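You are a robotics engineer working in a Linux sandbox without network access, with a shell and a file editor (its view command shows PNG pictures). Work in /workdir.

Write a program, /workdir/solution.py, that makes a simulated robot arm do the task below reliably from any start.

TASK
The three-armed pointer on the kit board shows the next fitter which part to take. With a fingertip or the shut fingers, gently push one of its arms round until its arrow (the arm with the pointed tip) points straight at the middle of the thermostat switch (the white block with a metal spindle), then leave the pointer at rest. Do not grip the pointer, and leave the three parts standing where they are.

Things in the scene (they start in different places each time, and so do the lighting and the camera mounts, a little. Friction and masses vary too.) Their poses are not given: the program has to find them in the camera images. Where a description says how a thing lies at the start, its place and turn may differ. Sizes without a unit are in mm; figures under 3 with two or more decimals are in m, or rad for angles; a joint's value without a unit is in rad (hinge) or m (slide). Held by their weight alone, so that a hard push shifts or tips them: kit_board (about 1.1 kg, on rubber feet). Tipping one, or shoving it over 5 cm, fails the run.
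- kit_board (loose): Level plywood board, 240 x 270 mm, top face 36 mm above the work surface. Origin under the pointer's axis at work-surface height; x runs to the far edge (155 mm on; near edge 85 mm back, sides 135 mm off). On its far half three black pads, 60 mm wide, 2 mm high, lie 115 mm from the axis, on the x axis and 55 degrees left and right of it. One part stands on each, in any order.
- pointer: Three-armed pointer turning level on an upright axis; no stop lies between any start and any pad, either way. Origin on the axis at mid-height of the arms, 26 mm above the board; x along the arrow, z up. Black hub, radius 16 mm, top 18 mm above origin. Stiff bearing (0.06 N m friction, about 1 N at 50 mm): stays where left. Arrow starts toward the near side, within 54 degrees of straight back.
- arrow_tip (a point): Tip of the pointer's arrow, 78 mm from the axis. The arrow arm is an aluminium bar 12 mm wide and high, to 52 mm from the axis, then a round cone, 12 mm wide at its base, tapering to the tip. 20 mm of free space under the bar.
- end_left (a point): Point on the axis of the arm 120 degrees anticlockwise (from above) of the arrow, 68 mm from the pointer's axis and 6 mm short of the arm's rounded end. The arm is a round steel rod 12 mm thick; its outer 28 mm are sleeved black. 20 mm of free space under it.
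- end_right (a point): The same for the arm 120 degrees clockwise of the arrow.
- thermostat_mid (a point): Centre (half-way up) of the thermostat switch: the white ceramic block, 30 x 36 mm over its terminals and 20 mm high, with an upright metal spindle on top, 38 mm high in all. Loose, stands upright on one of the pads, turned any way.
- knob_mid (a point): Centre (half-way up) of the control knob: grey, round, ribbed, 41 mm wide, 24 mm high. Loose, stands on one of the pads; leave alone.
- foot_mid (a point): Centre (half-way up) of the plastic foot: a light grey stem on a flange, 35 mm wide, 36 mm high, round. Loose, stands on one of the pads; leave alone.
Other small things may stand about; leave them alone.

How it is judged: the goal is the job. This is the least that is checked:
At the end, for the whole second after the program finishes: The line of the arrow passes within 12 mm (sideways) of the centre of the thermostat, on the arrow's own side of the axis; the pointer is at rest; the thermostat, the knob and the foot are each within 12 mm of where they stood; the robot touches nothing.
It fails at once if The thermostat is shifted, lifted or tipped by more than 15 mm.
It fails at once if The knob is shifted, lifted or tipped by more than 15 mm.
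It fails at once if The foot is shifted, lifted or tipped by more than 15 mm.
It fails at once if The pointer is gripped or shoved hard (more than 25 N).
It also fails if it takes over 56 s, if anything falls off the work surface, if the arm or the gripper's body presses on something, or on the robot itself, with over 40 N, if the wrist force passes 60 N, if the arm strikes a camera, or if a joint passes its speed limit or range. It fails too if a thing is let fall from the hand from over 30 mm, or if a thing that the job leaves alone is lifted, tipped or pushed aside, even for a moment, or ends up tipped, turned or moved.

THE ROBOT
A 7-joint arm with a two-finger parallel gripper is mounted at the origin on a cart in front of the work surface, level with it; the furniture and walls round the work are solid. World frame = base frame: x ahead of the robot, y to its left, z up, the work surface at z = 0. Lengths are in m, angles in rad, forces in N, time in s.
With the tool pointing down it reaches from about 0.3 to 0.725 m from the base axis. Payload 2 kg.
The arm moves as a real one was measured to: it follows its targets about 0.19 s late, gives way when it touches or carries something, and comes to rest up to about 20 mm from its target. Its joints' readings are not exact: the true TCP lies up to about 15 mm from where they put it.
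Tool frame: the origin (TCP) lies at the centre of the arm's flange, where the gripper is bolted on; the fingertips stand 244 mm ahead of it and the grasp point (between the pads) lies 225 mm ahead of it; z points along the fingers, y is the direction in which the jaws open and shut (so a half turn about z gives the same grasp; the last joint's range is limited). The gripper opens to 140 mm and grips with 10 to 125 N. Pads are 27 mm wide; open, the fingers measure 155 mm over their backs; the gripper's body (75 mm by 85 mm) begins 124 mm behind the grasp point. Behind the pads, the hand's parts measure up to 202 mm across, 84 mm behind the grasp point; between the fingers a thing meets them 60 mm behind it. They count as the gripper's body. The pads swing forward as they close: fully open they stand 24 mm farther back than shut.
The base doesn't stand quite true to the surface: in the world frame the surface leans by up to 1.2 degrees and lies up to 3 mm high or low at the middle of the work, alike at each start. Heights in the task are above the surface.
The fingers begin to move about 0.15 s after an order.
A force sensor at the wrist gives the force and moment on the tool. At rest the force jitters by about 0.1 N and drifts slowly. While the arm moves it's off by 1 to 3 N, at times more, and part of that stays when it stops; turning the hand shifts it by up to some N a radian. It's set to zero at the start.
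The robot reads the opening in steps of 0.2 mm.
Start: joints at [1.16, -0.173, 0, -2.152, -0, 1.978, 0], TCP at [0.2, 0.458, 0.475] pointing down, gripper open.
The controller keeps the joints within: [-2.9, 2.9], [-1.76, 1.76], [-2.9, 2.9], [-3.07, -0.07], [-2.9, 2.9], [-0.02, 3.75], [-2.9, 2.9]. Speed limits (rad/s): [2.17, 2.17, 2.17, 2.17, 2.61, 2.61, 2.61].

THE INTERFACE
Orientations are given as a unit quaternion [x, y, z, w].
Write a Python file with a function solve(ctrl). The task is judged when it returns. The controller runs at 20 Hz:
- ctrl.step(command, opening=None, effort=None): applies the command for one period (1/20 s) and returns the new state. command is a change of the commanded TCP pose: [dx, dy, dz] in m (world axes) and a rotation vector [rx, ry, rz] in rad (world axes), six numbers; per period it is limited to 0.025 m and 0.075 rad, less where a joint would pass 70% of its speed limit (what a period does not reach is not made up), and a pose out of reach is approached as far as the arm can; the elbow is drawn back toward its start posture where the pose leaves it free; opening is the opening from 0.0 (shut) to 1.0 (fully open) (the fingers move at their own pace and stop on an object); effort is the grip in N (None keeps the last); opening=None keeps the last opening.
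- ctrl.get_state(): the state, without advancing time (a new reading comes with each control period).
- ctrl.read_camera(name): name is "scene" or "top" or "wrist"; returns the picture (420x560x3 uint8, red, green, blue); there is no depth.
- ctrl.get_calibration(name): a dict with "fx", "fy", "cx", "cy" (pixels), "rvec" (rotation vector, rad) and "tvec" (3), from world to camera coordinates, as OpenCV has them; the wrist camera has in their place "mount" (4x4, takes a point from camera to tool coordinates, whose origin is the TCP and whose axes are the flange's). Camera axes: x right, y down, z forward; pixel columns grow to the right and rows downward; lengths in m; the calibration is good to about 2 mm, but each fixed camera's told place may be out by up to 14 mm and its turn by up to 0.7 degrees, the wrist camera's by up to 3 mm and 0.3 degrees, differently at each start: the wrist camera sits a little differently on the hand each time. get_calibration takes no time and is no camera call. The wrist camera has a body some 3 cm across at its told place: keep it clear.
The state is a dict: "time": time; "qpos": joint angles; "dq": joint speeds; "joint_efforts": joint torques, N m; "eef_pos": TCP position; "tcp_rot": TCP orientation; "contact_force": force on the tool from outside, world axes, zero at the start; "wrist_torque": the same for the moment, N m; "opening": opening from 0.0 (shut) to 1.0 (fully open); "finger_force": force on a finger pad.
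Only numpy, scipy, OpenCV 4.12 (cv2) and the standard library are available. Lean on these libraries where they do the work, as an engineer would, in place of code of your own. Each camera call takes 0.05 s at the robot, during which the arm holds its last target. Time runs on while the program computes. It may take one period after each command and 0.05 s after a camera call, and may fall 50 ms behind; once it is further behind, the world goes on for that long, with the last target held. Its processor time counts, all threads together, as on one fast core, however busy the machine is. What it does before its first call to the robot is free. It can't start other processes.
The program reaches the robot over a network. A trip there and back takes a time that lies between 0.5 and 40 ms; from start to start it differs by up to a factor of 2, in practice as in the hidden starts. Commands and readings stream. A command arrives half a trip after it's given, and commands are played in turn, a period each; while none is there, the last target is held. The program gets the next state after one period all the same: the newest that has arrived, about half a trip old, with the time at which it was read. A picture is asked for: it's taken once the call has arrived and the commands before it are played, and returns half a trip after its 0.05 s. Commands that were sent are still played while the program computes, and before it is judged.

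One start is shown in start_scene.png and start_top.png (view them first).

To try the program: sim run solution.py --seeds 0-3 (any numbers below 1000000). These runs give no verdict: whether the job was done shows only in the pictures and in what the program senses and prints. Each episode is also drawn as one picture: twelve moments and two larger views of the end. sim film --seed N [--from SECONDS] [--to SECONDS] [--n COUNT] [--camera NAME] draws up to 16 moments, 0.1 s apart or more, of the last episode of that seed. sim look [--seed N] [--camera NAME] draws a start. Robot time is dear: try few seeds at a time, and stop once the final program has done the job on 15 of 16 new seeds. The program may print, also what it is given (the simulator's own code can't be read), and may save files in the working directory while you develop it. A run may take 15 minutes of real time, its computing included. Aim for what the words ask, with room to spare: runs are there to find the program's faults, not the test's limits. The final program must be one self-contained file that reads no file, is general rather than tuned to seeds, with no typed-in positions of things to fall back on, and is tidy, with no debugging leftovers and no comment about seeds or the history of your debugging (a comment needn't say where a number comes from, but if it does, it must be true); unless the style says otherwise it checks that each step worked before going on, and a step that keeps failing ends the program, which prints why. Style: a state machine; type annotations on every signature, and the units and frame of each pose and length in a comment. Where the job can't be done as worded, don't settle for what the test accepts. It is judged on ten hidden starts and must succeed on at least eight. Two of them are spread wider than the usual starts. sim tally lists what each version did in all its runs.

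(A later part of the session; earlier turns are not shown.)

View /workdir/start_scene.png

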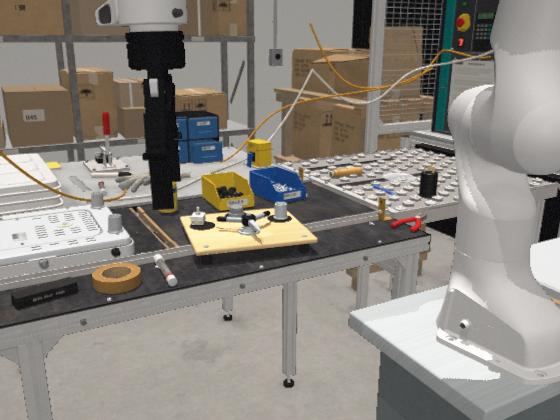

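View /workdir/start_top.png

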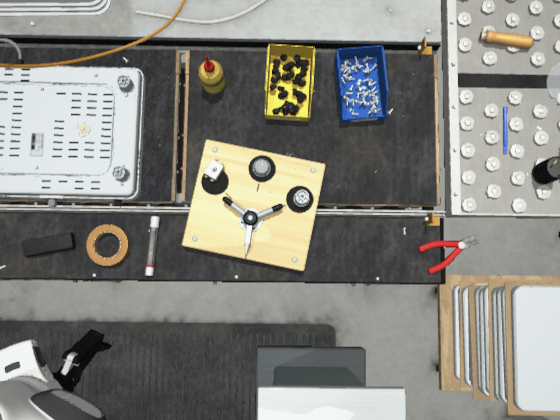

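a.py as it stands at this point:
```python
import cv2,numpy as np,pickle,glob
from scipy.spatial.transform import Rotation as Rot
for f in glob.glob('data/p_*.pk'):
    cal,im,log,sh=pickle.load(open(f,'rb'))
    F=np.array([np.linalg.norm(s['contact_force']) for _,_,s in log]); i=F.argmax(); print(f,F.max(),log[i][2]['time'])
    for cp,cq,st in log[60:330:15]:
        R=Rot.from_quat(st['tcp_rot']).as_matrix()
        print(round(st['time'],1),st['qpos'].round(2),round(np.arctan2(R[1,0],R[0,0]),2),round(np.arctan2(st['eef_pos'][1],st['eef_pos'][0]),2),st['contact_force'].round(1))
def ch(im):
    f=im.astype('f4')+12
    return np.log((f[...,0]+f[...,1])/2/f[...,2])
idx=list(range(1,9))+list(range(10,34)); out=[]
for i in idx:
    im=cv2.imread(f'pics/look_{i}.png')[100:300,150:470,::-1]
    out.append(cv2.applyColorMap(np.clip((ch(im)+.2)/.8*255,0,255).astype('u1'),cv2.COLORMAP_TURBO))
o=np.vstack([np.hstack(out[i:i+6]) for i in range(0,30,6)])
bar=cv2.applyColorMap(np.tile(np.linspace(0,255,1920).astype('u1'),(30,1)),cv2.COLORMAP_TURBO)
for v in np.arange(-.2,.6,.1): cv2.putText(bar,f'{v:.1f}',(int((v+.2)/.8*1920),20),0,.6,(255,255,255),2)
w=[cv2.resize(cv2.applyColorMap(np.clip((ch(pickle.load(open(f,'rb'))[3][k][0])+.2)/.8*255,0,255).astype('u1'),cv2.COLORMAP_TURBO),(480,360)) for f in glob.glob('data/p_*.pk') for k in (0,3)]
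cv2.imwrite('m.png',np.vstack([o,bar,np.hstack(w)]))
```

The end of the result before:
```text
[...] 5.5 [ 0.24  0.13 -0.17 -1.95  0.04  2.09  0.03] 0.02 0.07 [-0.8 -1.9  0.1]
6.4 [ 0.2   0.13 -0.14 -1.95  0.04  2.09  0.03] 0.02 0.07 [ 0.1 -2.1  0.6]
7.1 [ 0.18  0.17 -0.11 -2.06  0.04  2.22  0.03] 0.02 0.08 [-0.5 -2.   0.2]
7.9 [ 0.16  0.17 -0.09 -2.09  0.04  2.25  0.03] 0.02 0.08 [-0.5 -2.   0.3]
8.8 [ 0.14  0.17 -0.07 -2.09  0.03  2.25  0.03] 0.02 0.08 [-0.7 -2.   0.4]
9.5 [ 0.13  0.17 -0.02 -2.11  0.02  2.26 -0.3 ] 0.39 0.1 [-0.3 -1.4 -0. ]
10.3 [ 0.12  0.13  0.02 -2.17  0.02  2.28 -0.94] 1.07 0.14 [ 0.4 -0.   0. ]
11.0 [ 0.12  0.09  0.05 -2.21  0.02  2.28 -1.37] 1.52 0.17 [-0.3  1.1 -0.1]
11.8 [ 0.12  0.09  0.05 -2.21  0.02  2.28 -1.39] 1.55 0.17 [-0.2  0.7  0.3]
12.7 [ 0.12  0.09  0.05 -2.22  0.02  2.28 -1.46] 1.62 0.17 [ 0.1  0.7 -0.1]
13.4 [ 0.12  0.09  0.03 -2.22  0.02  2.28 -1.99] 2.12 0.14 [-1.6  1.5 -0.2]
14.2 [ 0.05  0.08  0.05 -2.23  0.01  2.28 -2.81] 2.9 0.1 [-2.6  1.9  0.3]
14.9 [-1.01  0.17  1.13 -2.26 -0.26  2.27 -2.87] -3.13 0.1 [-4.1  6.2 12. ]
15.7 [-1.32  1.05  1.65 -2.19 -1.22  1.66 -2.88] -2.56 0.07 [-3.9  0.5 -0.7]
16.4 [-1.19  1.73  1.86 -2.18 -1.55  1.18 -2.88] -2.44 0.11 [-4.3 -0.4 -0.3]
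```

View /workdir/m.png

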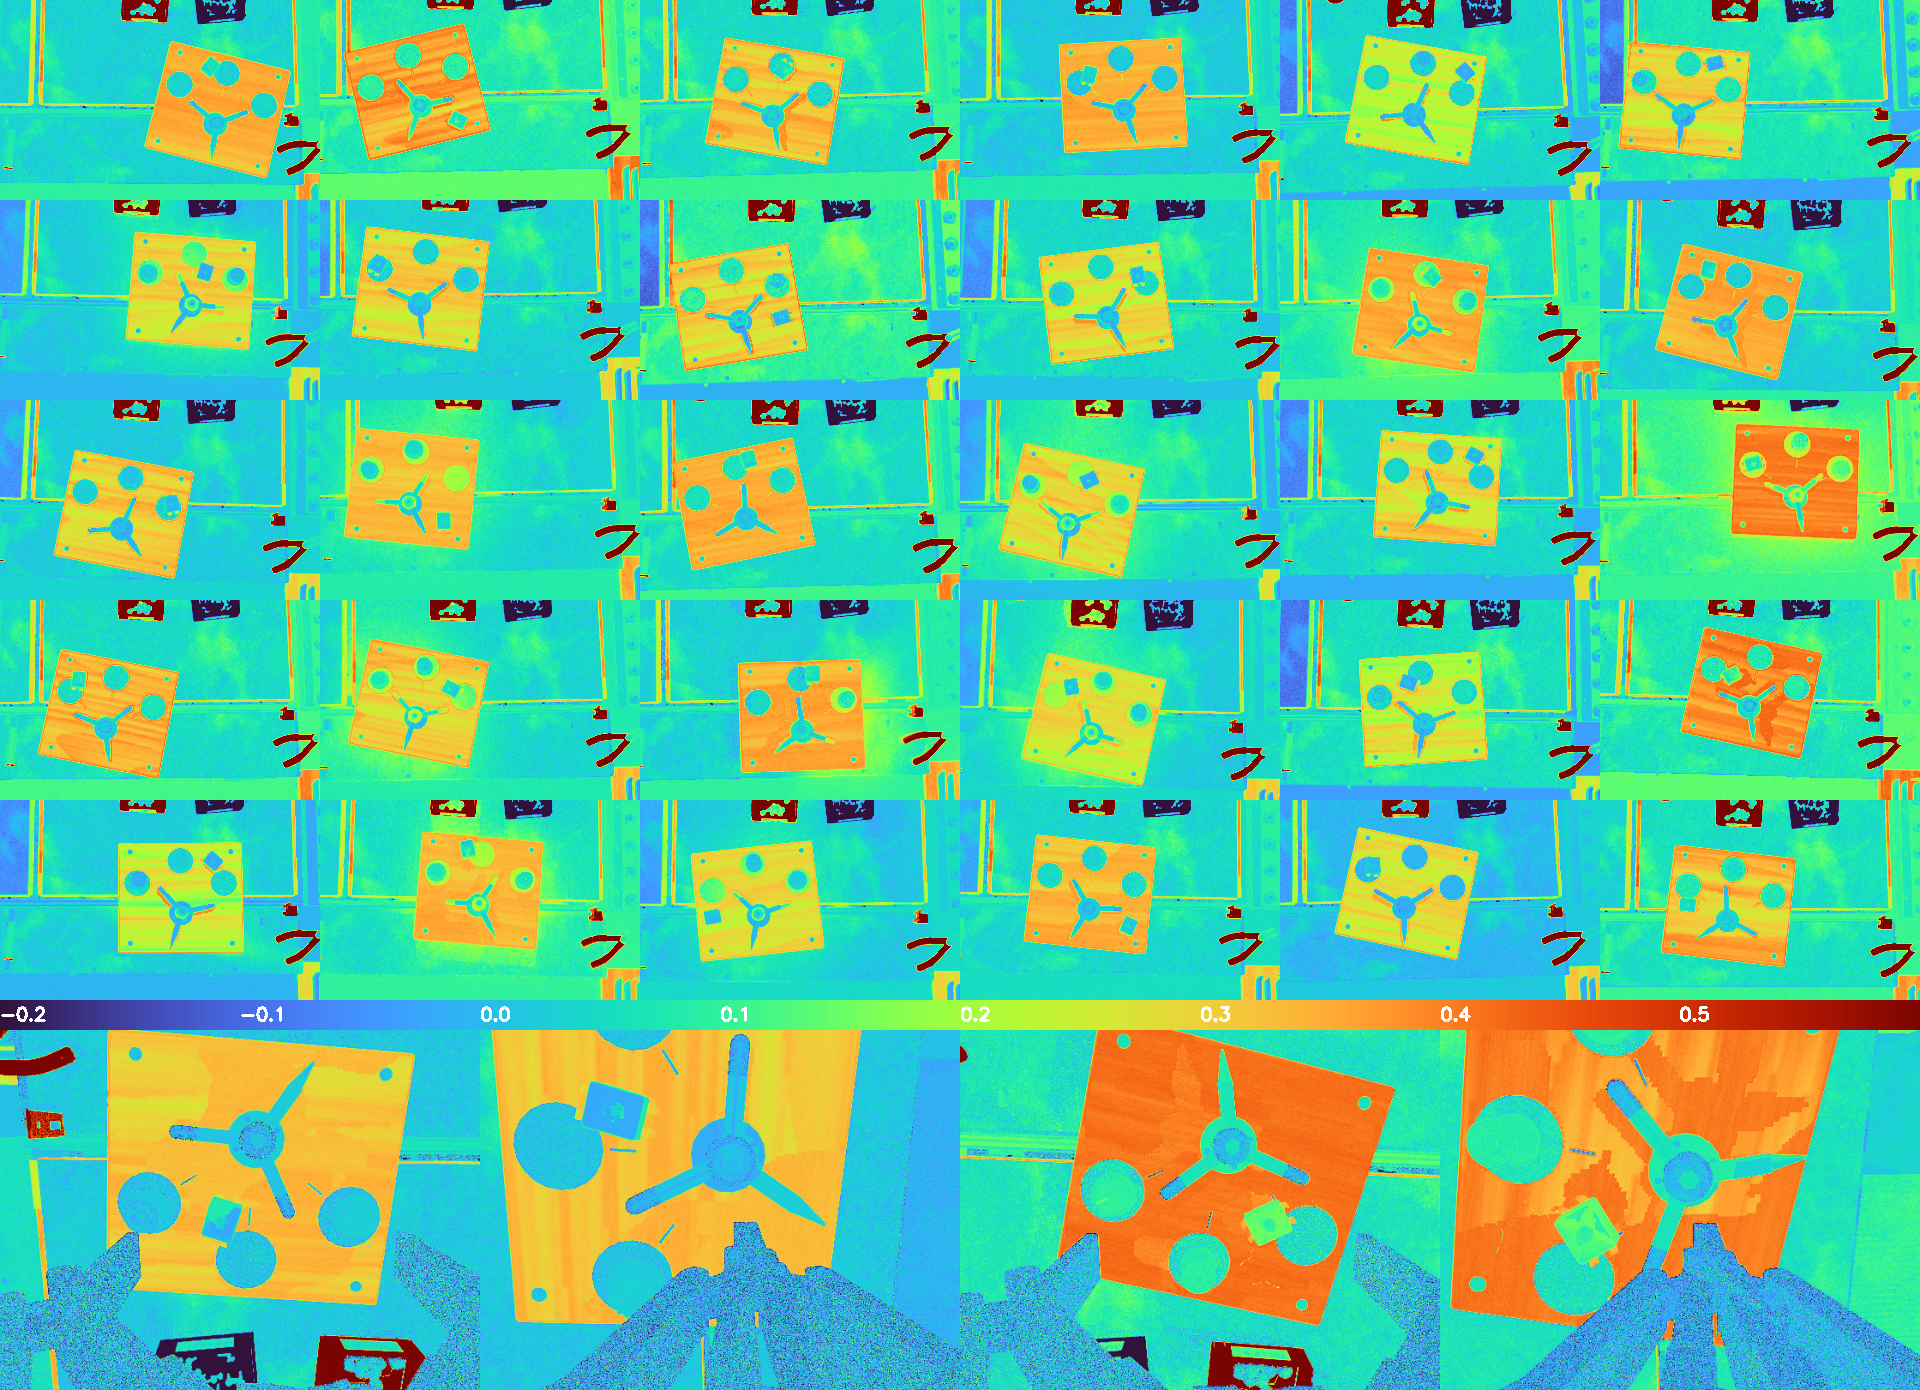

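```bash
cd /workdir; cat > part1.py <<'E'
"""Turn the kit board's pointer until its arrow points at the thermostat.

The top camera finds the board; the wrist camera then measures the board, the
pointer and the parts. The shut fingers push one arm round in one or more
strokes, with the wrist camera watching the pointer's angle all the way.

Lengths are in m, angles in rad, forces in N, times in s. Frames:
  world  the robot's base frame, as the joint readings give it
  board  origin on the pointer's axis in the board's top face, x to the far edge, z up
  tool   origin at the flange, z along the fingers
A pose `a_from_b` is a 4x4 matrix that takes points from frame b to frame a.
A bearing is an angle about the board's z axis, anticlockwise from its x axis.
"""
from __future__ import annotations

from collections import deque
from dataclasses import dataclass
from enum import Enum, auto
from typing import Any, Callable

import cv2
import numpy as np
from numpy.typing import NDArray
from scipy.ndimage import map_coordinates
from scipy.optimize import least_squares
from scipy.spatial.transform import Rotation

Array = NDArray[Any]
DEG = np.pi / 180

# The kit (m, board frame unless noted).
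BOARD_HEIGHT = 0.036  # top face above the work surface
BOARD_NEAR, BOARD_FAR, BOARD_SIDE = -0.085, 0.155, 0.135
PAD_CENTRES = 0.115 * np.array([[np.cos(a), np.sin(a)] for a in (-55 * DEG, 0.0, 55 * DEG)])
PAD_RADIUS, PAD_HEIGHT = 0.030, 0.002
ARM_BEARINGS = np.array([0.0, 120 * DEG, -120 * DEG])  # rad, from the arrow
ARM_HEIGHT, ARM_RADIUS = 0.026, 0.006
CONE_START, ARROW_LENGTH, ROD_LENGTH = 0.052, 0.078, 0.074
BLOCK_SIZE, BLOCK_HEIGHT = (0.030, 0.030), 0.020  # the thermostat's ceramic block
PART_RADIUS = 0.024  # a circle that holds any of the three parts


class StepFailed(Exception):
    """A step did not work; the message says why."""


# ---------------------------------------------------------------- geometry

def wrap(angle: Any) -> Any:
    """The same angle (rad) within -pi..pi."""
    return (angle + np.pi) % (2 * np.pi) - np.pi


def make_pose(rotvec: Any, position: Any) -> Array:
    """A 4x4 pose from a rotation vector (rad) and a position (m), both in the parent frame."""
    pose = np.eye(4)
    pose[:3, :3] = cv2.Rodrigues(np.array(rotvec, float))[0]
    pose[:3, 3] = position
    return pose


def transform(a_from_b: Array, points: Any) -> Array:
    """Points (m) of frame b, in frame a."""
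    return np.asarray(points) @ a_from_b[:3, :3].T + a_from_b[:3, 3]


def heading(pose: Array) -> float:
    """Angle (rad) of a pose's x axis about its parent frame's z axis."""
    return float(np.arctan2(pose[1, 0], pose[0, 0]))


def polar(radius: Any, bearing: Any, height: Any) -> Array:
    """Points (m, board frame) from their radius (m), bearing (rad) and height (m)."""
    return np.stack(np.broadcast_arrays(radius * np.cos(bearing), radius * np.sin(bearing), height), -1)


# ---------------------------------------------------------------- vision

@dataclass
class View:
    """One picture and the camera that took it."""
    grey: Array  # brightness, 0..255
    yellow: Array  # log of red and green over blue: high on wood, lit or shaded
    intrinsics: Array  # 3x3, pixels
    camera_from_world: Array  # pose, m

    @classmethod
    def of(cls, picture: Array, calibration: dict[str, Any], camera_from_world: Array) -> View:
        rgb = picture.astype(np.float32)
        red_green = (rgb[..., 0] + rgb[..., 1]) / 2
        intrinsics = np.array([[calibration["fx"], 0, calibration["cx"]],
                               [0, calibration["fy"], calibration["cy"]], [0, 0, 1]])
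        return cls((2 * red_green + rgb[..., 2]) / 3, np.log((red_green + 12) / (rgb[..., 2] + 12)),
                   intrinsics, camera_from_world)

    def project(self, world_from_frame: Array, points: Array) -> Array:
        """Pixels (column, row) of points (m) given in some frame."""
        rays = transform(self.camera_from_world @ world_from_frame, points) @ self.intrinsics.T
        return rays[..., :2] / rays[..., 2:]

    def plan_view(self, image: Array, world_from_frame: Array, grid: Grid, height: float) -> Array:
        """An image of this view, resampled on the plane z = height (m) of some frame."""
        pose = self.camera_from_world @ world_from_frame
        corner = transform(pose, [grid.low[0], grid.low[1], height])
        homography = self.intrinsics @ np.column_stack([pose[:3, :2] * grid.cell, corner])
        return cv2.warpPerspective(image.astype(np.float32), homography, grid.size,
                                   flags=cv2.WARP_INVERSE_MAP | cv2.INTER_LINEAR)

    def split(self, world_from_board: Array) -> tuple[Array, Array]:
        """Masks of the wood and of the pale things that are not wood, scaled to the board's own colour."""
        spots = Grid((BOARD_NEAR, -BOARD_SIDE), (BOARD_FAR, BOARD_SIDE), 0.008)
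        grey = self.plan_view(self.grey, world_from_board, spots, 0.0)
        yellow = self.plan_view(self.yellow, world_from_board, spots, 0.0)
        bright = grey >= 0.5 * np.percentile(grey, 95)
        lit = self.grey > 0.4 * np.median(grey[bright])
        wood = lit & (self.yellow > np.median(yellow[bright]) - 0.12)
        return wood, lit & ~wood


@dataclass
class Grid:
    """A raster over a level plane: columns run along x and rows along y."""
    low: tuple[float, float]  # x, y of the first cell, m
    high: tuple[float, float]  # x, y of the last cell, m
    cell: float  # m

    @property
    def size(self) -> tuple[int, int]:
        columns, rows = np.round(np.subtract(self.high, self.low) / self.cell).astype(int) + 1
        return int(columns), int(rows)

    def points(self, turn: float = 0.0) -> Array:
        """x, y (m) of every cell, in axes turned by `turn` (rad) from the grid's."""
        cells = np.stack(np.meshgrid(*map(np.arange, self.size)), -1)
        return (cells * self.cell + self.low) @ make_pose([0, 0, turn], 0)[:2, :2]


def sample(image: Array, pixels: Array) -> Array:
    """Values of an image at pixels (column, row); NaN outside it."""
    return map_coordinates(image, [pixels[..., 1], pixels[..., 0]], output=float, order=1, cval=np.nan)


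def find_board(view: View, area: Grid, yaws: Array) -> Array:
    """Rough world_from_board (m), searching an area (world frame) at the given yaws (rad, world)."""
    woodness = np.clip(view.yellow, 0, 0.35) * np.clip(view.grey / 120, 0, 1)
    plan = view.plan_view(woodness, np.eye(4), area, BOARD_HEIGHT)
    half = int(0.22 / area.cell)
    plan = cv2.copyMakeBorder(plan, half, half, half, half, cv2.BORDER_CONSTANT, value=0)
    patch = Grid((-half * area.cell,) * 2, (half * area.cell,) * 2, area.cell)
    best_score, best_pose = 0.0, np.eye(4)
    for yaw in yaws:
        xy = patch.points(yaw)
        wood = (xy[..., 0] > BOARD_NEAR) & (xy[..., 0] < BOARD_FAR) & (np.abs(xy[..., 1]) < BOARD_SIDE)
        for centre in (*PAD_CENTRES, 0.0):
            wood &= np.linalg.norm(xy - centre, axis=-1) > PAD_RADIUS
        _, score, _, cell = cv2.minMaxLoc(cv2.matchTemplate(plan, wood.astype(np.float32), cv2.TM_CCOEFF_NORMED))
        if score > best_score:
            best_score = score
            best_pose = make_pose([0, 0, yaw], [*(np.array(cell) * area.cell + area.low), BOARD_HEIGHT])
    if best_score < 0.55:
        raise StepFailed(f"no kit board in the picture (match {best_score:.2f})")
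    return best_pose


def find_arrow(view: View, world_from_board: Array) -> float:
    """Rough bearing (rad) of the arrow: the one arm of the three with no black sleeve."""
    wood = view.split(world_from_board)[0].astype(np.float32)
    bearings = np.arange(0, 120) * DEG + ARM_BEARINGS[:, None]
    spokes = polar(np.linspace(0.030, 0.066, 12), bearings[..., None], ARM_HEIGHT)
    pixels = view.project(world_from_board, spokes)
    covered = np.nan_to_num(sample(cv2.GaussianBlur(1 - wood, (0, 0), 3), pixels)).mean(axis=(0, 2))
    best = int(np.argmax(covered))
    ends = np.nan_to_num(np.median(sample(view.grey, pixels[:, best, 6:]), axis=-1))
    if covered[best] < 0.6 or np.sort(ends)[2] < 1.5 * np.sort(ends)[1]:
        raise StepFailed("the pointer's arrow cannot be made out")
    return float(wrap(bearings[np.argmax(ends), best]))


def board_outline() -> tuple[Array, Array]:
    """Points (m, board frame) on the board's and the pads' rims, and unit vectors from them into the wood."""
    corners = np.array([[BOARD_NEAR, -BOARD_SIDE, 0], [BOARD_FAR, -BOARD_SIDE, 0],
                        [BOARD_FAR, BOARD_SIDE, 0], [BOARD_NEAR, BOARD_SIDE, 0]])
    points, normals = [], []
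    for side in range(4):
        points.append(np.linspace(corners[side], corners[(side + 1) % 4], 30)[2:-2])
        normals.append(polar(np.ones(26), (side + 1) * np.pi / 2, 0))
    ring = polar(1.0, np.arange(24) * 15 * DEG, 0)
    for centre in PAD_CENTRES:
        points.append(PAD_RADIUS * ring + [*centre, PAD_HEIGHT])
        normals.append(ring)
    return np.vstack(points), np.vstack(normals)


def pointer_outline() -> tuple[Array, Array]:
    """The same for the flanks of the three arms, with the arrow at bearing zero."""
    along = np.linspace(0.030, 0.066, 15)
    cone = np.interp(along, [CONE_START, ARROW_LENGTH], [ARM_RADIUS, 0])
    points, normals = [], []
    for bearing, half_width in zip(ARM_BEARINGS, (cone, ARM_RADIUS, ARM_RADIUS)):
        for flank in (-np.pi / 2, np.pi / 2):
            points.append(polar(along, bearing, ARM_HEIGHT) + polar(half_width, bearing + flank, 0))
            normals.append(polar(np.ones_like(along), bearing + flank, 0))
    return np.vstack(points), np.vstack(normals)


BOARD_OUTLINE, POINTER_OUTLINE = board_outline(), pointer_outline()


def track(view: View, world_from_board: Array, arrow: float, ranges: tuple[int, ...]) -> tuple[Array, float]:
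    """Refine the board's pose (m) and the arrow's bearing (rad) by fitting their outlines to the wood's edges.

    `ranges` says how far (pixels) to look for the edges in each round.
    """
    wood = cv2.GaussianBlur(view.split(world_from_board)[0].astype(np.float32), (0, 0), 0.8)
    on_pointer = np.repeat([False, True], [len(BOARD_OUTLINE[0]), len(POINTER_OUTLINE[0])])
    doubt = np.array([0.3 * DEG, 0.3 * DEG, 3 * DEG, 0.01, 0.01, 0.005, 10 * DEG])  # rad and m

    def outline(change: Array, inward: float = 0.0) -> Array:
        board, pointer = (points + inward * normals for points, normals in (BOARD_OUTLINE, POINTER_OUTLINE))
        pointer = transform(make_pose([0, 0, arrow + change[6]], 0), pointer)
        return view.project(world_from_board @ make_pose(change[:3], change[3:6]), np.vstack([board, pointer]))

    def misfit(change: Array) -> Array:
        gaps = np.sum((outline(change) - edges) * normals, axis=1)
        return np.concatenate([gaps[found], change / doubt])

    change = np.zeros(7)
    for reach in ranges:
        pixels = outline(change)
        normals = outline(change, 0.001) - pixels
        normals /= np.linalg.norm(normals, axis=1, keepdims=True)
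        offsets = np.arange(-reach - 2, reach + 3)
        profile = sample(wood, pixels[:, None] + offsets[:, None] * normals[:, None])
        before, after = profile[:, 2:-3], profile[:, 3:-2]
        rising = (before < 0.5) & (after >= 0.5) & (profile[:, :-5] < 0.2) & (profile[:, 5:] > 0.8)
        crossing = np.where(rising, offsets[2:-3] + (0.5 - before) / np.maximum(after - before, 1e-6), 1e3)
        nearest = crossing[np.arange(len(pixels)), np.argmin(np.abs(crossing), axis=1)]
        found = rising.any(axis=1)
        edges = pixels + nearest[:, None] * normals
        change = least_squares(misfit, change, x_scale=doubt, loss="cauchy", f_scale=max(1.0, reach / 4),
                               max_nfev=8, ftol=1e-3).x
    good = found & (np.abs(np.sum((outline(change) - edges) * normals, axis=1)) < 2.0)
    if np.sum(good & ~on_pointer) < 20 or np.sum(good & on_pointer) < 30:
        raise StepFailed("the board and the pointer do not match the wrist picture")
    return world_from_board @ make_pose(change[:3], change[3:6]), float(arrow + change[6])
E
cat > t1.py <<'E'
from part1 import *
import pickle,glob,time
def tp(s): return make_pose(Rotation.from_quat(s['tcp_rot']).as_rotvec(),s['eef_pos'])
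out=[];pl=[]
for f in glob.glob('data/p_*.pk'):
    cal,im,log,sh=pickle.load(open(f,'rb'))
    t=time.process_time()
    top=View.of(im,cal['top'],make_pose(cal['top']['rvec'],cal['top']['tvec']))
    B=find_board(top,Grid((.25,-.5),(.95,.5),.004),np.arange(-60,61,4)*DEG);print(B[:3,3],heading(B)/DEG,time.process_time()-t)
    for k in range(4):
        t=time.process_time()
        v=View.of(sh[k][0],cal['wrist'],np.linalg.inv(tp(sh[k][1])@cal['wrist']['mount']))
        if k==0:
            B=find_board(v,Grid(tuple(B[:2,3]-.2),tuple(B[:2,3]+.2),.003),heading(B)+np.arange(-6,7,2)*DEG); a=find_arrow(v,B);print(B[:3,3],heading(B)/DEG,a/DEG)
        B,a=track(v,B,a,(14,6,3)); print(k,(B[:3,3]*1e3).round(1),(Rotation.from_matrix(B[:3,:3]).as_rotvec()/DEG).round(2),round(a/DEG,2),time.process_time()-t)
        o=cv2.resize(sh[k][0][...,::-1],None,fx=1.5,fy=1.5)
        for p in v.project(B,np.vstack([BOARD_OUTLINE[0],transform(make_pose([0,0,a],0),POINTER_OUTLINE[0])])): cv2.circle(o,tuple(((p+.5)*1.5).astype(int)),1,(0,0,255),-1)
        if k in(0,3): out.append(o)
        if k in (0,3): pl.append(v.plan_view(v.grey,B,Grid((.02,-.09),(.14,.09),.00025),.02))
cv2.imwrite('m.png',np.vstack([np.hstack(out[:2]),np.hstack(out[2:])]))
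cv2.imwrite('m2.png',np.hstack(pl))
E
python3 t1.py
```

View /workdir/m.png

View /workdir/m2.png

```text
[ 0.526 -0.024  0.036] -4.0 0.08806273500000006
[ 0.539 -0.026  0.036] -4.0 147.0
0 [533.8 -26.5  45.2] [-1.21 -1.39 -4.65] 148.39 0.052325449999999885
1 [533.7 -26.9  45.4] [-1.31 -1.42 -4.61] 148.35 0.011606524000000062
2 [533.7 -25.6  45.4] [-1.2  -1.38 -4.49] 148.5 0.013404384999999852
3 [533.1 -26.6  45.9] [-0.94 -1.7  -4.53] 148.39 0.011925724999999998
[0.526 0.052 0.036] -12.0 0.08563545300000008
[0.539 0.053 0.036] -11.999999999999998 -160.00000000000003
0 [533.6  52.8  45. ] [ -0.79  -1.56 -12.29] -160.25 0.048249859000000006
1 [533.5  52.4  45.1] [ -0.85  -1.59 -12.29] -160.32 0.011289965000000013
2 [533.3  53.4  45.2] [ -0.79  -1.56 -12.14] -160.29 0.012123974000000093
3 [531.9  53.3  45.7] [ -0.53  -1.64 -12.12] -160.19 0.012614394999999945
[ WARN:0@0.831] global loadsave.cpp:1063 imwrite_ Unsupported depth image for selected encoder is fallbacked to CV_8U.
```

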